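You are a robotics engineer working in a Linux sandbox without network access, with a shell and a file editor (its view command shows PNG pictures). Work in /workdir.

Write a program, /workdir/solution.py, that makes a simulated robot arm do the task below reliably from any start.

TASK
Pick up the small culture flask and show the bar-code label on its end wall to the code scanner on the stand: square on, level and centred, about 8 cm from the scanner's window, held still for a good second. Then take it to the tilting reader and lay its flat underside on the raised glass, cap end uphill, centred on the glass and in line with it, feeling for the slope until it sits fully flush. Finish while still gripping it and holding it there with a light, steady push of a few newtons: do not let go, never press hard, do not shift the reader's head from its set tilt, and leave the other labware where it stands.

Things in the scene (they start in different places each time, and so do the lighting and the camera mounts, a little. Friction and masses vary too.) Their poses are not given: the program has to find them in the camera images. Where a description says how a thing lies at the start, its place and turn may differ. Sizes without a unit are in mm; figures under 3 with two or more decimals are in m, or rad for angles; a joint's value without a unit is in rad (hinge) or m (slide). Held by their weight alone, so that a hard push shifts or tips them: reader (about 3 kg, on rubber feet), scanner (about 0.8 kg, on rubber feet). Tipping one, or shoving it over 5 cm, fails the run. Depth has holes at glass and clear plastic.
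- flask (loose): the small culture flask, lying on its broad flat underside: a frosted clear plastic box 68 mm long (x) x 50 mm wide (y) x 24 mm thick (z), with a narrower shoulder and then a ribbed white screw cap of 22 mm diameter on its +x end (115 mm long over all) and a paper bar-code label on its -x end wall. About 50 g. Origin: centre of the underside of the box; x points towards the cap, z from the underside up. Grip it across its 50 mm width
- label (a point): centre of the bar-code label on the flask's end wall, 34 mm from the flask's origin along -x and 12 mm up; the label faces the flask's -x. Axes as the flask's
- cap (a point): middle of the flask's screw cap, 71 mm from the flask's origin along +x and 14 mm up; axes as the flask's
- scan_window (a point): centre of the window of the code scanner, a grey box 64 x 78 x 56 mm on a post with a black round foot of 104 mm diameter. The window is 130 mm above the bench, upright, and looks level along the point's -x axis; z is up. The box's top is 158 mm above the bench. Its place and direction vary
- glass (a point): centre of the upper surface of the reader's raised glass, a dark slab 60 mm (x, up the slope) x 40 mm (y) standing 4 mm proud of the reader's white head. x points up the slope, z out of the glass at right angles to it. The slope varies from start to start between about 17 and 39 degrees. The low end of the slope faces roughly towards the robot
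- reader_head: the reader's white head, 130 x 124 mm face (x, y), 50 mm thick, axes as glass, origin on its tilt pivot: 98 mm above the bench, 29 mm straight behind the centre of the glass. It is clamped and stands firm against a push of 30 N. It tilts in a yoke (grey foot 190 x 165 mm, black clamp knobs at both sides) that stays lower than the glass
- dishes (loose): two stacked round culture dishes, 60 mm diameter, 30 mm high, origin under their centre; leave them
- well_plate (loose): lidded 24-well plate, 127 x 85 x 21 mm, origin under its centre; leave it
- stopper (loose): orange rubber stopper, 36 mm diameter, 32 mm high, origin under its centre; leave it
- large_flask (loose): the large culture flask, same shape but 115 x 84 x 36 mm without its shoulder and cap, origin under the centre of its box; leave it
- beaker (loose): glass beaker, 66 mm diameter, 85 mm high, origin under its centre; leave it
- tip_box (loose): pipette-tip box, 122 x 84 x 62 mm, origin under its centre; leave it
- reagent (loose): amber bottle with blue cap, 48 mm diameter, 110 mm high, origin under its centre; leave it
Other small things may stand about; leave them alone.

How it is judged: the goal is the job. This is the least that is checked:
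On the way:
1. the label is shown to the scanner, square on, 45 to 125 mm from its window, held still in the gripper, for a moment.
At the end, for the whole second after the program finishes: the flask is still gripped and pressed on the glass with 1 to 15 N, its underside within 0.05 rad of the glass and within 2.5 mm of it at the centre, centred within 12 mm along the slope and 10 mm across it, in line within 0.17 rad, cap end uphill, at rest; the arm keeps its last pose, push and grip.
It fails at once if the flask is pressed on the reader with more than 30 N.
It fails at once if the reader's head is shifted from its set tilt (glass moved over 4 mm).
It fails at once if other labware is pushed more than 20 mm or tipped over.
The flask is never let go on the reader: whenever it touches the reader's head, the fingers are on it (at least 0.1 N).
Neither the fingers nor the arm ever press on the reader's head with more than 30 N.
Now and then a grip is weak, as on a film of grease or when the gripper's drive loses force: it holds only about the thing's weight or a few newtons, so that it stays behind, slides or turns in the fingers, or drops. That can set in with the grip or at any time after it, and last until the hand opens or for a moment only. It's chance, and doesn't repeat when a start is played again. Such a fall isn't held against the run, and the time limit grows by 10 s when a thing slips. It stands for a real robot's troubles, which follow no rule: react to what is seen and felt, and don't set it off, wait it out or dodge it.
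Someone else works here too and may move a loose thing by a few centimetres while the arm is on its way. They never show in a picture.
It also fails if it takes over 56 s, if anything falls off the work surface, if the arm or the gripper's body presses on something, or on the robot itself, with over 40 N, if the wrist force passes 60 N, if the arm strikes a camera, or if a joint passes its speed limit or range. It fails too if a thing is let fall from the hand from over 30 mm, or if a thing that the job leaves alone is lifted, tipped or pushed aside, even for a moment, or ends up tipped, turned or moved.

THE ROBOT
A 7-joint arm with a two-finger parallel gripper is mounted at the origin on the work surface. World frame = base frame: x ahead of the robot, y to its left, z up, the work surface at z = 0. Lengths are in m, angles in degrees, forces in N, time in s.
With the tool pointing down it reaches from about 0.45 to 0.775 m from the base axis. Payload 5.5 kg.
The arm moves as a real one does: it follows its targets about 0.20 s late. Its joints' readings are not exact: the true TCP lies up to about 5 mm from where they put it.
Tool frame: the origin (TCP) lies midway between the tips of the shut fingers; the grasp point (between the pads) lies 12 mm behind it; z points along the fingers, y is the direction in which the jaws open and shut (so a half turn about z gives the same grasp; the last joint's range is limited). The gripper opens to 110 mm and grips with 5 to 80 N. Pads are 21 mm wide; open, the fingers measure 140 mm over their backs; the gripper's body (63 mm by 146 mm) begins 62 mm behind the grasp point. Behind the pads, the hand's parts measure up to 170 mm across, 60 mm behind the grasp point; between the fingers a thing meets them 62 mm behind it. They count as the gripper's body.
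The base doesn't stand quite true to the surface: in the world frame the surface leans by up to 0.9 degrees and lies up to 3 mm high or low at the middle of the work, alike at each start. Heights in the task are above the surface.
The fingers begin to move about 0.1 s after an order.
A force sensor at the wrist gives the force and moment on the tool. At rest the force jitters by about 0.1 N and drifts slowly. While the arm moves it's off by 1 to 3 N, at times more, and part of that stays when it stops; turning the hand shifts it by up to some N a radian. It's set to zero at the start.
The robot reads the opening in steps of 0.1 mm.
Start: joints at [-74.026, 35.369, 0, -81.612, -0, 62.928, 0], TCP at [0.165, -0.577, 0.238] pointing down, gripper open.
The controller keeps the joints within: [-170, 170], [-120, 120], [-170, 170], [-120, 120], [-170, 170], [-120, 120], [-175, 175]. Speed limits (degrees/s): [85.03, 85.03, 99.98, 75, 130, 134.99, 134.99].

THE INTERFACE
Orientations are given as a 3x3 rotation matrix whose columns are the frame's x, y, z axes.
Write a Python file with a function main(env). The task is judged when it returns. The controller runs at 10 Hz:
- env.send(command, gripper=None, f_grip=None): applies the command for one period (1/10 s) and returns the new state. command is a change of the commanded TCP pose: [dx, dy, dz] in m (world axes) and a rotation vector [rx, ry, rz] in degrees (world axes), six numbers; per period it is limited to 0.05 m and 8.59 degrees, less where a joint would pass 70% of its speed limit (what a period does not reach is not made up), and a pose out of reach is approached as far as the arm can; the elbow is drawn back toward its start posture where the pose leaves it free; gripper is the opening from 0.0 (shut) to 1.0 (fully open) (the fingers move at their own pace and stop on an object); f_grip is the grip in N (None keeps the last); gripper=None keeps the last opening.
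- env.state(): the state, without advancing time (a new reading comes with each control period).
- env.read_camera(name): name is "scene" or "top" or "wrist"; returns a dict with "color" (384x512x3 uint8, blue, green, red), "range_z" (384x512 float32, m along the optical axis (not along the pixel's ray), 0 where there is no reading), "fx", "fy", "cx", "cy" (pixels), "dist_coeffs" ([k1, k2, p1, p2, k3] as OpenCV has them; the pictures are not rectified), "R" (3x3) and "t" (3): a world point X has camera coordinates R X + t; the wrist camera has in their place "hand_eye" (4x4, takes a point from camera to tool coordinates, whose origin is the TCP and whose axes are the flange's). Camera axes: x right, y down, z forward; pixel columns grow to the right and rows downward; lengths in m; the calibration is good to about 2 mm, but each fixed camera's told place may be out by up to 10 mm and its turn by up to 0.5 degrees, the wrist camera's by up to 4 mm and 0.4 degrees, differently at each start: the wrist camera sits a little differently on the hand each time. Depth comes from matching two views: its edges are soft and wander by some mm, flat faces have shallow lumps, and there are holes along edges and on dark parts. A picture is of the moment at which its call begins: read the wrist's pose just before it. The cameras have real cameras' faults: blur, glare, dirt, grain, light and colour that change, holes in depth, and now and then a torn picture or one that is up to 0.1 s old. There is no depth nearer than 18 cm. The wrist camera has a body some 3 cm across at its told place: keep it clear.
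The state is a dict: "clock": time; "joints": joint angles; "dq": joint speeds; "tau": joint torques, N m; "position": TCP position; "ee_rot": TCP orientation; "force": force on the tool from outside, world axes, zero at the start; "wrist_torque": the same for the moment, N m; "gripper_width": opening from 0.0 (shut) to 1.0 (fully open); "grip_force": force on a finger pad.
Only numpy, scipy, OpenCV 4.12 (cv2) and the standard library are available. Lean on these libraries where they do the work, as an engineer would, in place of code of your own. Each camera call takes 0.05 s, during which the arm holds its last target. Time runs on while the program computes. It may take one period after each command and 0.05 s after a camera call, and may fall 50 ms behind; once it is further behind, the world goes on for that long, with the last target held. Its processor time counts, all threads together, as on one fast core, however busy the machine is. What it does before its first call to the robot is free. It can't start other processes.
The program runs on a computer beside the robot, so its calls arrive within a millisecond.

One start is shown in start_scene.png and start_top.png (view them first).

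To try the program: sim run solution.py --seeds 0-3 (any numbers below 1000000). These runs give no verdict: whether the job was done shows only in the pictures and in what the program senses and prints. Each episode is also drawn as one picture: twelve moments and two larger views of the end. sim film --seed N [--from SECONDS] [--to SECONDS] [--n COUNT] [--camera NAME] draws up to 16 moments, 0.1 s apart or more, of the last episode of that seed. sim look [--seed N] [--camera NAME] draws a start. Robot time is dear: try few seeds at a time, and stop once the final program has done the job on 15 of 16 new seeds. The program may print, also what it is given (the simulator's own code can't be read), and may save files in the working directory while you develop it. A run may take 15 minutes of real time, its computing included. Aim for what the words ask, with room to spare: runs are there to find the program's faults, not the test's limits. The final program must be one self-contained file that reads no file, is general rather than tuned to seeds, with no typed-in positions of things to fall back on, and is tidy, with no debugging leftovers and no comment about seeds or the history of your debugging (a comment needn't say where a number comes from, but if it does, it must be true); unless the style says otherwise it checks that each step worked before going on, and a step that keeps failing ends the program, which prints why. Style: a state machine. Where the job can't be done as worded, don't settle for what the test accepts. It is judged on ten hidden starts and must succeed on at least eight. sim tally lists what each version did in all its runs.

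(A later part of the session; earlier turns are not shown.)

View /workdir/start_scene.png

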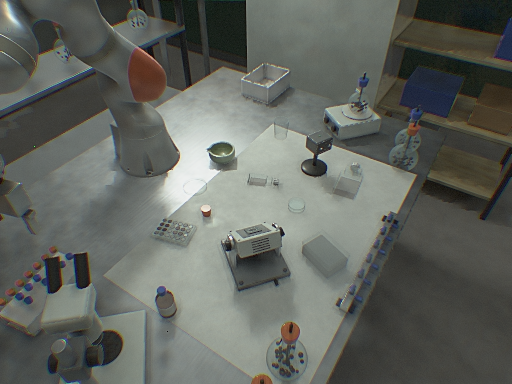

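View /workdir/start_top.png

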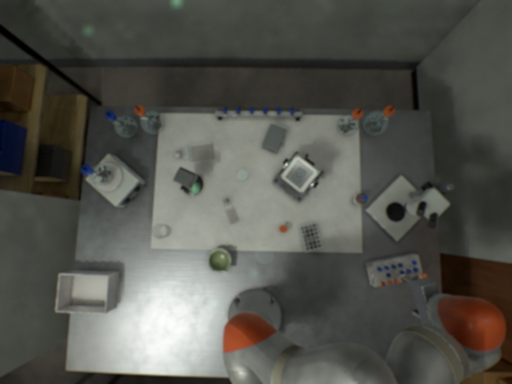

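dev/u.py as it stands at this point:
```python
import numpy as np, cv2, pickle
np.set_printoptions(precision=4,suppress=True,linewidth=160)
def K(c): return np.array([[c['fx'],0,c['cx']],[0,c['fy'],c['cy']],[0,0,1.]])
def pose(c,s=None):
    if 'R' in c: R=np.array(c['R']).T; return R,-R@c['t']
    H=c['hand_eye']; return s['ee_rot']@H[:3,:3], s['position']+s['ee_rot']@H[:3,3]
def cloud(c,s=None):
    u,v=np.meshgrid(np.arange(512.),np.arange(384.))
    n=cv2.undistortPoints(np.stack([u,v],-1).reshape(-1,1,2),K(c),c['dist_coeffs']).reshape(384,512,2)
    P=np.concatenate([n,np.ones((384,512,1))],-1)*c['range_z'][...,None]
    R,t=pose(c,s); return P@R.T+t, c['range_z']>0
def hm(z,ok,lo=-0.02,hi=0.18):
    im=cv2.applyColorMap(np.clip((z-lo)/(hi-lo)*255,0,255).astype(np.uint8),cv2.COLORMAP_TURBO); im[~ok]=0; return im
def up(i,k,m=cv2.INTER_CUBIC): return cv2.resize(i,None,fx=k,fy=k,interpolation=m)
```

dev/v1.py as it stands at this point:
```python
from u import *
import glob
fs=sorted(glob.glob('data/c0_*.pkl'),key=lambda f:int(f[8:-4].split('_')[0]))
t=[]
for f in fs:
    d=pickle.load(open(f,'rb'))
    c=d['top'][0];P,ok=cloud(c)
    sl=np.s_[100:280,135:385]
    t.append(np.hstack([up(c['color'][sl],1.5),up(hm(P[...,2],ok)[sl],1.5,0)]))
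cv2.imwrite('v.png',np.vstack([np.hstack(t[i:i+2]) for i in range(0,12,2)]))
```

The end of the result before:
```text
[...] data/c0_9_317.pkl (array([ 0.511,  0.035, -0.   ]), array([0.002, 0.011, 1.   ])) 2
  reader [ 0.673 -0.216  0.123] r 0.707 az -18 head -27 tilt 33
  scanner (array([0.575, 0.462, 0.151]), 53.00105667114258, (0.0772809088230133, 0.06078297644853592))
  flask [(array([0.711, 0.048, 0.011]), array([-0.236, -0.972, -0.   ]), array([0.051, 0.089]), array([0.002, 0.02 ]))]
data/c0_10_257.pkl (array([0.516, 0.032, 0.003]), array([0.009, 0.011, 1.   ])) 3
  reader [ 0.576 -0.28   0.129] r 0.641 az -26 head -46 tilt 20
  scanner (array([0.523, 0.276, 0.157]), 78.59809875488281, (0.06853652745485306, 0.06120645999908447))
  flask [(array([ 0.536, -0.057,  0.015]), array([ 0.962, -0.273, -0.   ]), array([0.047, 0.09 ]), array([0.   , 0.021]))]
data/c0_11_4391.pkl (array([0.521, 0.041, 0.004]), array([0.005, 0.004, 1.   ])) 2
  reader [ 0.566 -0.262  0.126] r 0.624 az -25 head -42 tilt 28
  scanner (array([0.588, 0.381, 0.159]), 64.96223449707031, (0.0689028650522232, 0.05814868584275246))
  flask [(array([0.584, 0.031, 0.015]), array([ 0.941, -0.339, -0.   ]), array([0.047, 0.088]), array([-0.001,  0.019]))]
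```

```bash
cd /workdir/dev; cat > mot.py <<'E'
def rz(a): return Rot.from_rotvec([0,0,a]).as_matrix()
def ry(a): return Rot.from_rotvec([0,a,0]).as_matrix()
def frame(x,z):
    z=unit(np.asarray(z,float)); y=unit(np.cross(z,x)); return np.c_[np.cross(y,z),y,z]
VLIM=np.radians([85,85,100,75,130,135,135])
def ik(p,R):
    w=p-.2835*R[:,2]-[0,0,.36]; d=np.linalg.norm(w)
    bend=np.arccos(np.clip((d*d-.42**2-.4**2)/(2*.42*.4),-1,1))
    q1=np.arctan2(w[1],w[0]); q2=np.arctan2(np.hypot(*w[:2]),w[2])-np.arctan2(.4*np.sin(bend),.42+.4*np.cos(bend))
    q567=Rot.from_matrix((rz(q1)@ry(q2+bend)).T@R).as_euler('ZYZ')
    return np.r_[q1,q2,0,-bend,q567]
class Arm:
    def __init__(s,env):
        s.env=env; s.s=env.state(); s.p=s.s['position'].copy(); s.R=s.s['ee_rot'].copy(); s.log=[]
    def step(s,p=None,R=None,**k):
        p=s.p if p is None else p; R=s.R if R is None else R
        s.s=s.env.send(np.r_[p-s.p,Rot.from_matrix(R@s.R.T).as_rotvec(degrees=True)],**k); s.p,s.R=p,R
        s.log.append((s.s,p,R))
    def wait(s,n,**k):
        for _ in range(n): s.step(**k)
    def move(s,p,R,share=.55,vmax=.4):
        a0,a1=np.arctan2(s.p[1],s.p[0]),np.arctan2(p[1],p[0])
        p0,p1=rz(-a0)@s.p,rz(-a1)@p; R0,R1=rz(-a0)@s.R,rz(-a1)@R; rv=Rot.from_matrix(R1@R0.T).as_rotvec()
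        def at(u):
            Z=rz(a0+u*(a1-a0)); return Z@(p0+u*(p1-p0)),Z@Rot.from_rotvec(u*rv).as_matrix()@R0
        ps=[at(u) for u in np.linspace(0,1,11)]; q=np.array([ik(*x) for x in ps])
        T=max((abs(np.diff(q,axis=0))*10/VLIM/share).max(),np.linalg.norm(ps[1][0]-ps[0][0])*10/vmax,np.linalg.norm(Rot.from_matrix(ps[1][1]@ps[0][1].T).as_rotvec())*10/1.2)
        n=int(np.ceil(T*10*1.5))+1
        for i in range(1,n+1):
            u=i/n; s.step(*at(u*u*(3-2*u)))
E
cat > sv.py <<'E'
import pickle
def main(env):
    np.set_printoptions(precision=4,suppress=True,linewidth=160)
    top=env.read_camera('top'); o=coarse(View(top)); A=Arm(env); D={'top':top,'o':o,'shots':[]}
    def shot(name,n=2):
        A.wait(5)
        for _ in range(n):
            st=env.state(); D['shots'].append((name,st,env.read_camera('wrist'))); A.wait(1)
        print(name,A.s['clock'],A.s['position']-A.p,Rot.from_matrix(A.s['ee_rot']@A.R.T).as_rotvec(degrees=True),A.s['joints'],np.degrees(ik(A.p,A.R)),A.s['force'])
    A.move(A.p+[0,0,.06],A.R)
    c,n=o['reader']; x=unit(np.r_[-n[:2],0])
    R=frame(-x,-UP); A.move(c+[0,0,.14]-x*.03,R); shot('reader')
    c,ang,sz=o['scanner']; a=np.radians(ang+(0 if sz[0]>sz[1] else 90)); x=np.array([np.cos(a),np.sin(a),0]); x*=-np.sign(x[1])
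    A.move(np.r_[(c+x*.114)[:2],.27],frame(-x,-UP)); shot('scanner')
    c,x,*_=o['flask'][0]; R=frame(-x,-UP)
    A.move(np.r_[c[:2],.24],R); A.move(np.r_[c[:2],.12],R); shot('flask')
    D['log']=A.log
    pickle.dump(D,open('/workdir/dev/data/sv_%d.pkl'%int(abs(top['t'][0])*1e5),'wb'))
E
cat lib.py mot.py sv.py > run_sv.py; cd ..; sim run dev/run_sv.py --seeds 0-1; ls dev/data/sv*
```

```text
seed 0: ran (12.25 s)
  peaks (forces smoothed over 0.04 s; joint_speed as a share of its limit): {'wrist_N': 2.11, 'joint_speed': 0.5}
  printed:
    reader 3.05 [ 0. -0. -0.] [ 0.0004 -0.0002  0.0001] [-37.324   35.5214   6.524  -76.5833  -4.0788  68.1215  14.1126] [-33.1957  35.3833   0.     -76.5852   0.      68.0315  11.4013] [-2.9767 -0.2165 -0.2246]
    scanner 6.55 [0. 0. 0.] [ 0.     -0.0002  0.0038] [ 21.7765  27.5328  -2.0229 -89.0581   1.0454  63.4273 136.3209] [ 20.3105  27.5192   0.     -89.0609   0.      63.4199 137.1203] [ 3.7836 -2.1711 -0.2529]
    flask 10.95 [0. 0. 0.] [0.001  0.0004 0.0032] [  2.3866  41.7276   8.3682 -91.2656  -7.5409  47.5595   1.6721] [  8.2266  41.4448   0.     -91.268    0.      47.2872  -3.8547] [-7.014 -4.21   0.179]
seed 1: ran (12.55 s)
  peaks (forces smoothed over 0.04 s; joint_speed as a share of its limit): {'wrist_N': 2.13, 'joint_speed': 0.5}
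  printed:
    reader 3.95 [-0. -0. -0.] [-0.0001  0.0006 -0.0005] [ -19.2207   17.9646   12.8986 -105.3843   -4.7003   57.1648   20.0819] [  -8.4921   17.5928    0.     -105.3843   -0.       57.0229   15.9678] [ 1.8328  3.3349 -0.2581]
    scanner 7.65 [ 0. -0.  0.] [-0.0005 -0.0002  0.0008] [ 40.2587  34.0603  -1.0467 -78.6581   0.6349  67.2875 152.7747] [ 39.5803  34.0576   0.     -78.6575   0.      67.2849 153.2094] [-2.6632 -0.8956  0.0443]
    flask 11.25 [-0. -0.  0.] [-0.0005  0.0009 -0.0008] [ 10.8231  37.6604   4.5976 -98.7555  -4.0618  43.7464  56.3043] [ 14.2367  37.5796   0.     -98.7548  -0.      43.6656  53.1379] [1.8024 2.232  0.0731]
seed 0 drawn, picture: /workdir/pics/film_14_0.png
seed 1 drawn, picture: /workdir/pics/film_14_1.png
2 run
dev/data/sv_2292.pkl
dev/data/sv_245.pkl
```

```bash
cd /workdir/dev; cat > v3.py <<'E'
from u import *
import sys
D=pickle.load(open(sys.argv[1],'rb'))
rows=[]
for name,st,c in D['shots'][::2]:
    P,ok=cloud(c,st); rows.append(np.hstack([up(c['color'],1.4),up(hm(P[...,2],ok),1.4,0)]))
cv2.imwrite(sys.argv[2],np.vstack(rows))
E
python3 v3.py data/sv_2292.pkl v.png;python3 v3.py data/sv_245.pkl w.png
```

View /workdir/dev/v.png

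View /workdir/dev/w.png

View /workdir/pics/film_14_0.png

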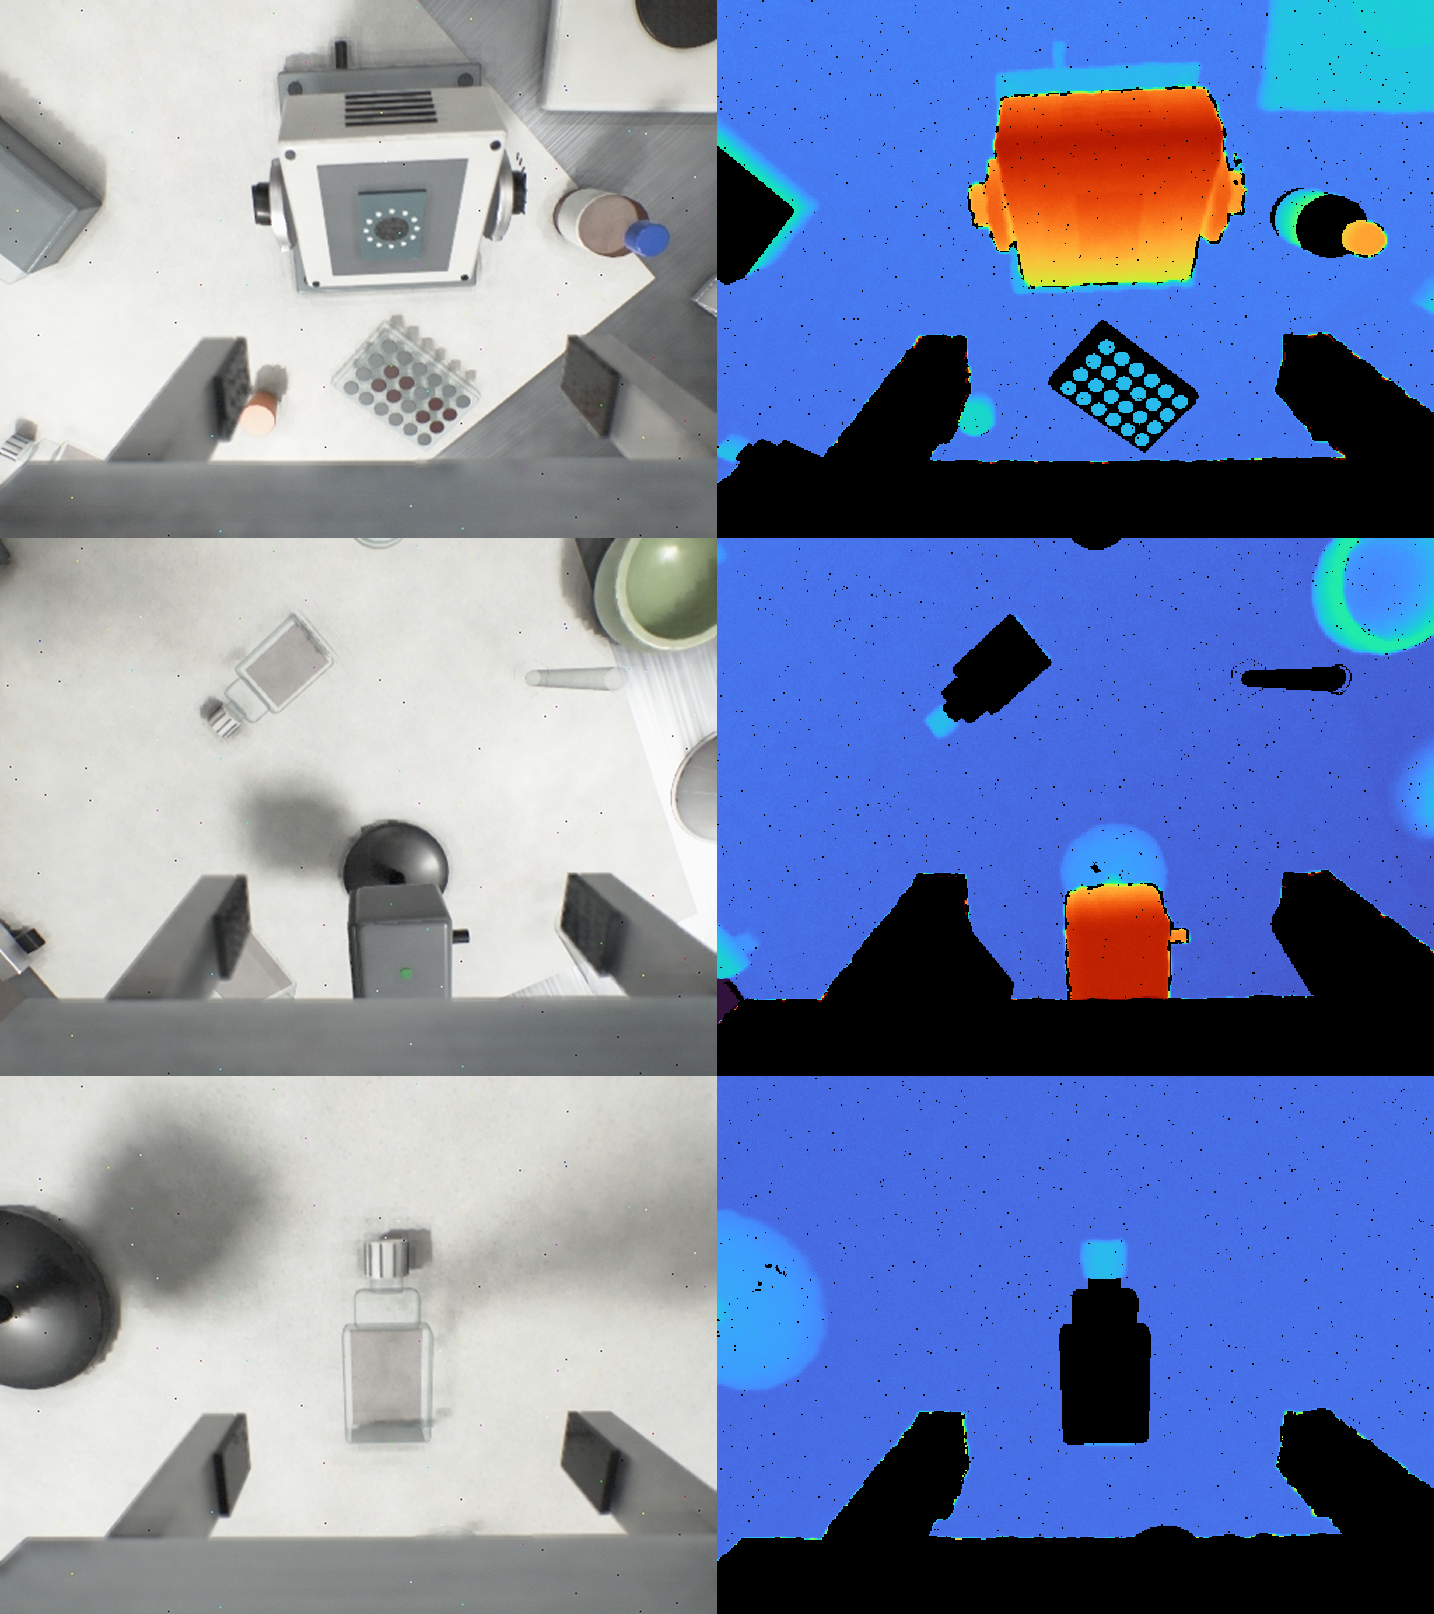

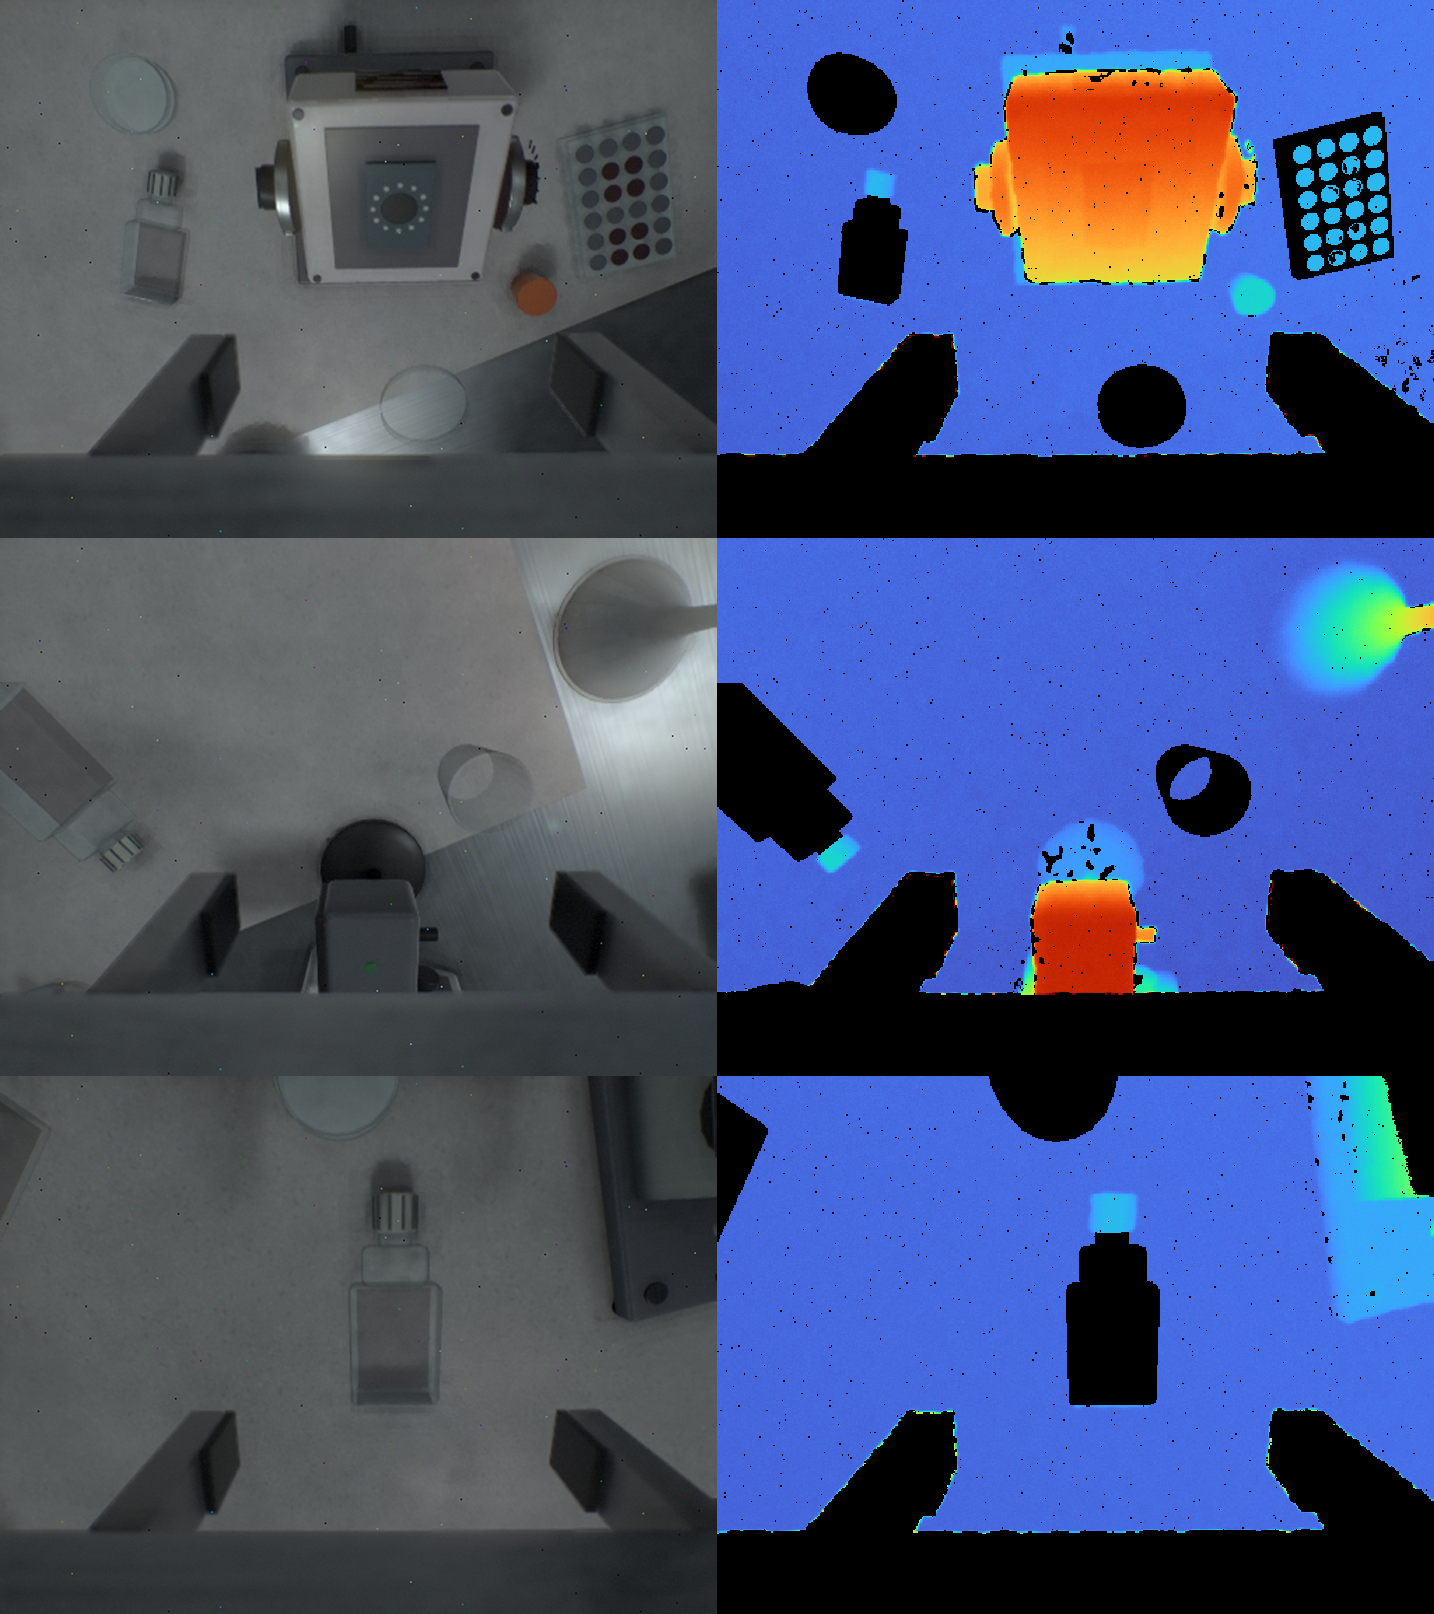

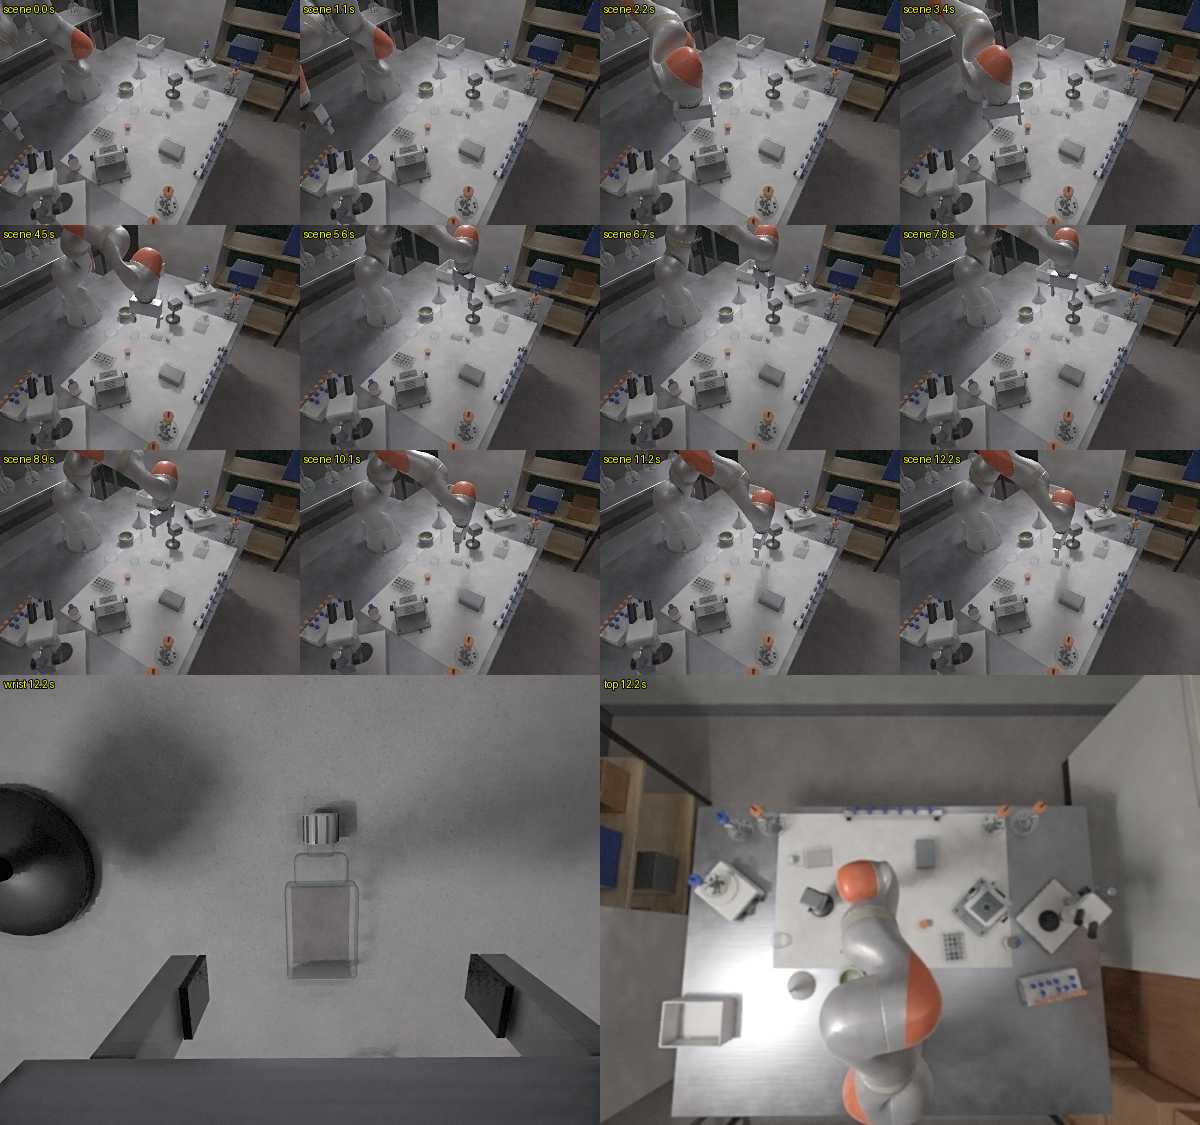

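```bash
cd /workdir/dev; cat > v4.py <<'E'
exec(open('lib.py').read()); exec(open('mot.py').read())
import pickle,glob
from u import hm,up
np.set_printoptions(precision=4,suppress=True,linewidth=160)
def proj(v,X):
    Xc=(X.reshape(-1,3)-v.o)@v.R
    return cv2.projectPoints(Xc,np.zeros(3),np.zeros(3),v.K,v.dist)[0].reshape(X.shape[:-1]+(2,)).astype(np.float32)
rows=[]
for f in ['data/sv_2292.pkl','data/sv_245.pkl']:
    D=pickle.load(open(f,'rb')); row=[]
    for k in (0,1):
        _,st,c=D['shots'][k]; v=View(c,st); c0,n0=D['o']['reader']; F=frame(np.r_[-n0[:2],0],n0); L=(v.P-c0)@F
        m=v.ok&(abs(L[...,0])<.052)&(abs(L[...,1])<.05)&(abs(L[...,2])<.02)&~((abs(L[...,0])<.04)&(abs(L[...,1])<.03))
        pc,pn,_=fit_plane(v.P[m],(.005,.003,.002)); print(pc,pn,np.degrees(np.arccos(pn[2])),np.degrees(np.arccos(n0[2])))
        F=frame(np.r_[-pn[:2],0],pn); g=np.arange(-200,200)*.0005
        X=pc-g[:,None,None]*F[:,0]-g[None,:,None]*F[:,1]; uv=proj(v,X)
        res=cv2.remap(((v.P-pc)@pn).astype(np.float32),uv,None,0); ok=cv2.remap(v.ok.astype(np.uint8),uv,None,0)>0
        row+=[hm(res,ok,-.006,.006)]
    row+=[cv2.remap(c['color'],uv,None,1)]
    _,st,c=D['shots'][4]; v=View(c,st); bc,bn,_=fit_plane(v.P[v.ok&(abs(v.P[...,2])<.02)],(.006,.003,.002)); print('bench',bc,bn)
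    c0,x=D['o']['flask'][0][:2]; F=frame(x,bn); c0=c0-((c0-bc)@bn)*bn+.022*bn+x*.015
    g=np.arange(-200,200)*.0004; uv=proj(v,c0-g[:,None,None]*F[:,0]-g[None,:,None]*F[:,1])
    row+=[cv2.remap(hm((v.P-bc)@bn,v.ok,-.005,.03),uv,None,0)]
    rows.append(np.hstack(row))
    # finger corners
    for k in (0,2,4):
        c=D['shots'][k][2]; H=c['hand_eye']; v=View(c,{'ee_rot':np.eye(3),'position':np.zeros(3)})
        print(H[:3,3],proj(v,np.array([[-.0105,.055,0],[-.0105,-.055,0],[-.0105,.07,0],[-.0105,-.07,0]])).ravel())
    im=up(c['color'],3)
    for p in proj(v,np.array([[sx*.0105,sy*y,z] for sx in(1,-1) for sy in(1,-1) for y in(.055,.07) for z in(0,-.024)])): cv2.circle(im,tuple(((p+.5)*3-.5).astype(int)),3,(0,0,255),-1)
    im2=up(cv2.cvtColor(v.ok.astype(np.uint8)*255,cv2.COLOR_GRAY2BGR),3,0)
    rows.append(np.pad(cv2.addWeighted(im,.75,im2,.25,0)[660:1020],((0,0),(0,64),(0,0))))
cv2.imwrite('v.png',np.vstack(rows))
fs=sorted(glob.glob('data/c0_*.pkl'),key=lambda f:int(f[8:-4].split('_')[0]))
for f in fs:
    o=coarse(View(pickle.load(open(f,'rb'))['top'][0]))
    c,n=o['reader']; G=frame(np.r_[-n[:2],0],n); sc,ang,sz=o['scanner']; a=np.radians(ang-90); w=np.array([np.cos(a),np.sin(a),0]); fc,fx=o['flask'][0][:2]
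    print(f)
    for b in (-10,0,10,20,30):
        T=np.diag([-1.,1,-1]); T=ry(np.radians(b))@T
        print('  ',b,[round(-np.degrees(ik(p,R@T)[3])) for p,R in((c+n*.01,G),(c+n*.04,G),(np.r_[(sc+w*.146)[:2],.125],frame(w,UP)),(np.r_[(sc+w*.146)[:2],.22],frame(w,UP)),(fc,frame(fx,UP)))],round(np.degrees(ik(fc,frame(fx,UP)@T)[5])))
E
python3 v4.py
```

View /workdir/dev/v.png

```text
[ 0.5396 -0.3611  0.1402] [-0.4196  0.388   0.8206] 34.853806078930376 33.504974199447055
[ 0.5396 -0.361   0.1402] [-0.4196  0.3884  0.8204] 34.873136431878066 33.504974199447055
bench [0.5907 0.0992 0.0062] [0.0036 0.0046 1.    ]
[-0.0725  0.0144 -0.1378] [172.616  235.999  401.9073 235.461  141.5622 235.9105 432.6819 235.2878]
[-0.0725  0.0144 -0.1378] [172.616  235.999  401.9073 235.461  141.5622 235.9105 432.6819 235.2878]
[-0.0725  0.0144 -0.1378] [172.616  235.999  401.9073 235.461  141.5622 235.9105 432.6819 235.2878]
[ 0.4904 -0.0833  0.1287] [-0.3734  0.1809  0.9099] 24.514355954033295 21.736478302711465
[ 0.4903 -0.0832  0.1286] [-0.3715  0.1814  0.9105] 24.418764770853848 21.736478302711465
bench [0.553  0.1487 0.0054] [0.0012 0.0072 1.    ]
[-0.0725  0.0144 -0.1378] [172.6126 235.9995 401.9055 235.4615 141.5587 235.911  432.6803 235.2884]
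[-0.0725  0.0144 -0.1378] [172.6126 235.9995 401.9055 235.4615 141.5587 235.911  432.6803 235.2884]
[-0.0725  0.0144 -0.1378] [172.6126 235.9995 401.9055 235.4615 141.5587 235.911  432.6803 235.2884]
data/c0_0.pkl
   -10 [113, 116, 61, 57, 100] 21
   0 [107, 109, 50, 45, 91] 37
   10 [99, 101, 35, 29, 81] 52
   20 [90, 92, 2, 0, 70] 68
   30 [80, 83, 0, 0, 57] 83
data/c0_1_245.pkl
   -10 [131, 132, 47, 43, 103] 24
   0 [124, 126, 38, 32, 98] 32
   10 [117, 118, 23, 13, 92] 42
   20 [109, 110, 0, 0, 86] 53
   30 [100, 102, 0, 0, 78] 65
data/c0_2_3636.pkl
   -10 [102, 105, 51, 47, 88] 35
   0 [95, 97, 42, 37, 84] 42
   10 [86, 89, 28, 21, 78] 51
   20 [76, 79, 0, 0, 71] 61
   30 [65, 68, 0, 0, 63] 72
data/c0_3_1754.pkl
   -10 [96, 97, 52, 48, 80] 39
   0 [87, 88, 39, 33, 75] 46
   10 [76, 78, 16, 0, 69] 55
   20 [64, 66, 0, 0, 61] 66
   30 [50, 53, 0, 0, 52] 77
data/c0_4_1189.pkl
   -10 [118, 120, 58, 54, 112] 22
   0 [113, 115, 46, 42, 109] 25
   10 [106, 108, 30, 23, 106] 32
   20 [99, 101, 0, 0, 101] 42
   30 [90, 92, 0, 0, 96] 52
data/c0_5_1611.pkl
   -10 [121, 121, 66, 62, 91] 29
   0 [114, 115, 60, 56, 83] 41
   10 [106, 107, 53, 49, 74] 54
   20 [98, 99, 44, 40, 63] 68
   30 [90, 91, 33, 29, 51] 83
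data/c0_6_4011.pkl
   -10 [117, 120, 55, 51, 115] 23
   0 [112, 115, 44, 39, 113] 24
   10 [105, 108, 28, 21, 111] 29
   20 [98, 100, 0, 0, 108] 38
   30 [89, 92, 0, 0, 104] 47
data/c0_7_2129.pkl
   -10 [124, 125, 49, 45, 97] 30
   0 [117, 118, 36, 30, 93] 36
   10 [109, 111, 12, 0, 88] 44
   20 [101, 102, 0, 0, 82] 55
   30 [92, 94, 0, 0, 75] 65
data/c0_8_5235.pkl
   -10 [112, 115, 62, 58, 106] 28
   0 [105, 108, 52, 48, 105] 29
   10 [98, 100, 39, 34, 103] 34
   20 [89, 91, 21, 11, 99] 42
   30 [78, 81, 0, 0, 95] 51
data/c0_9_317.pkl
   -10 [103, 106, 41, 36, 54] 61
   0 [96, 98, 32, 26, 59] 55
   10 [87, 90, 19, 2, 62] 51
   20 [77, 80, 0, 0, 64] 50
   30 [65, 69, 0, 0, 65] 52
data/c0_10_257.pkl
   -10 [104, 105, 70, 67, 106] 18
   0 [96, 97, 59, 56, 97] 33
   10 [87, 88, 46, 42, 88] 48
   20 [77, 78, 28, 22, 77] 63
   30 [66, 68, 0, 0, 66] 77
data/c0_11_4391.pkl
   -10 [112, 114, 45, 41, 97] 24
   0 [106, 108, 31, 25, 88] 38
   10 [98, 100, 0, 0, 79] 53
   20 [89, 91, 0, 0, 68] 67
   30 [79, 81, 0, 0, 56] 82
```

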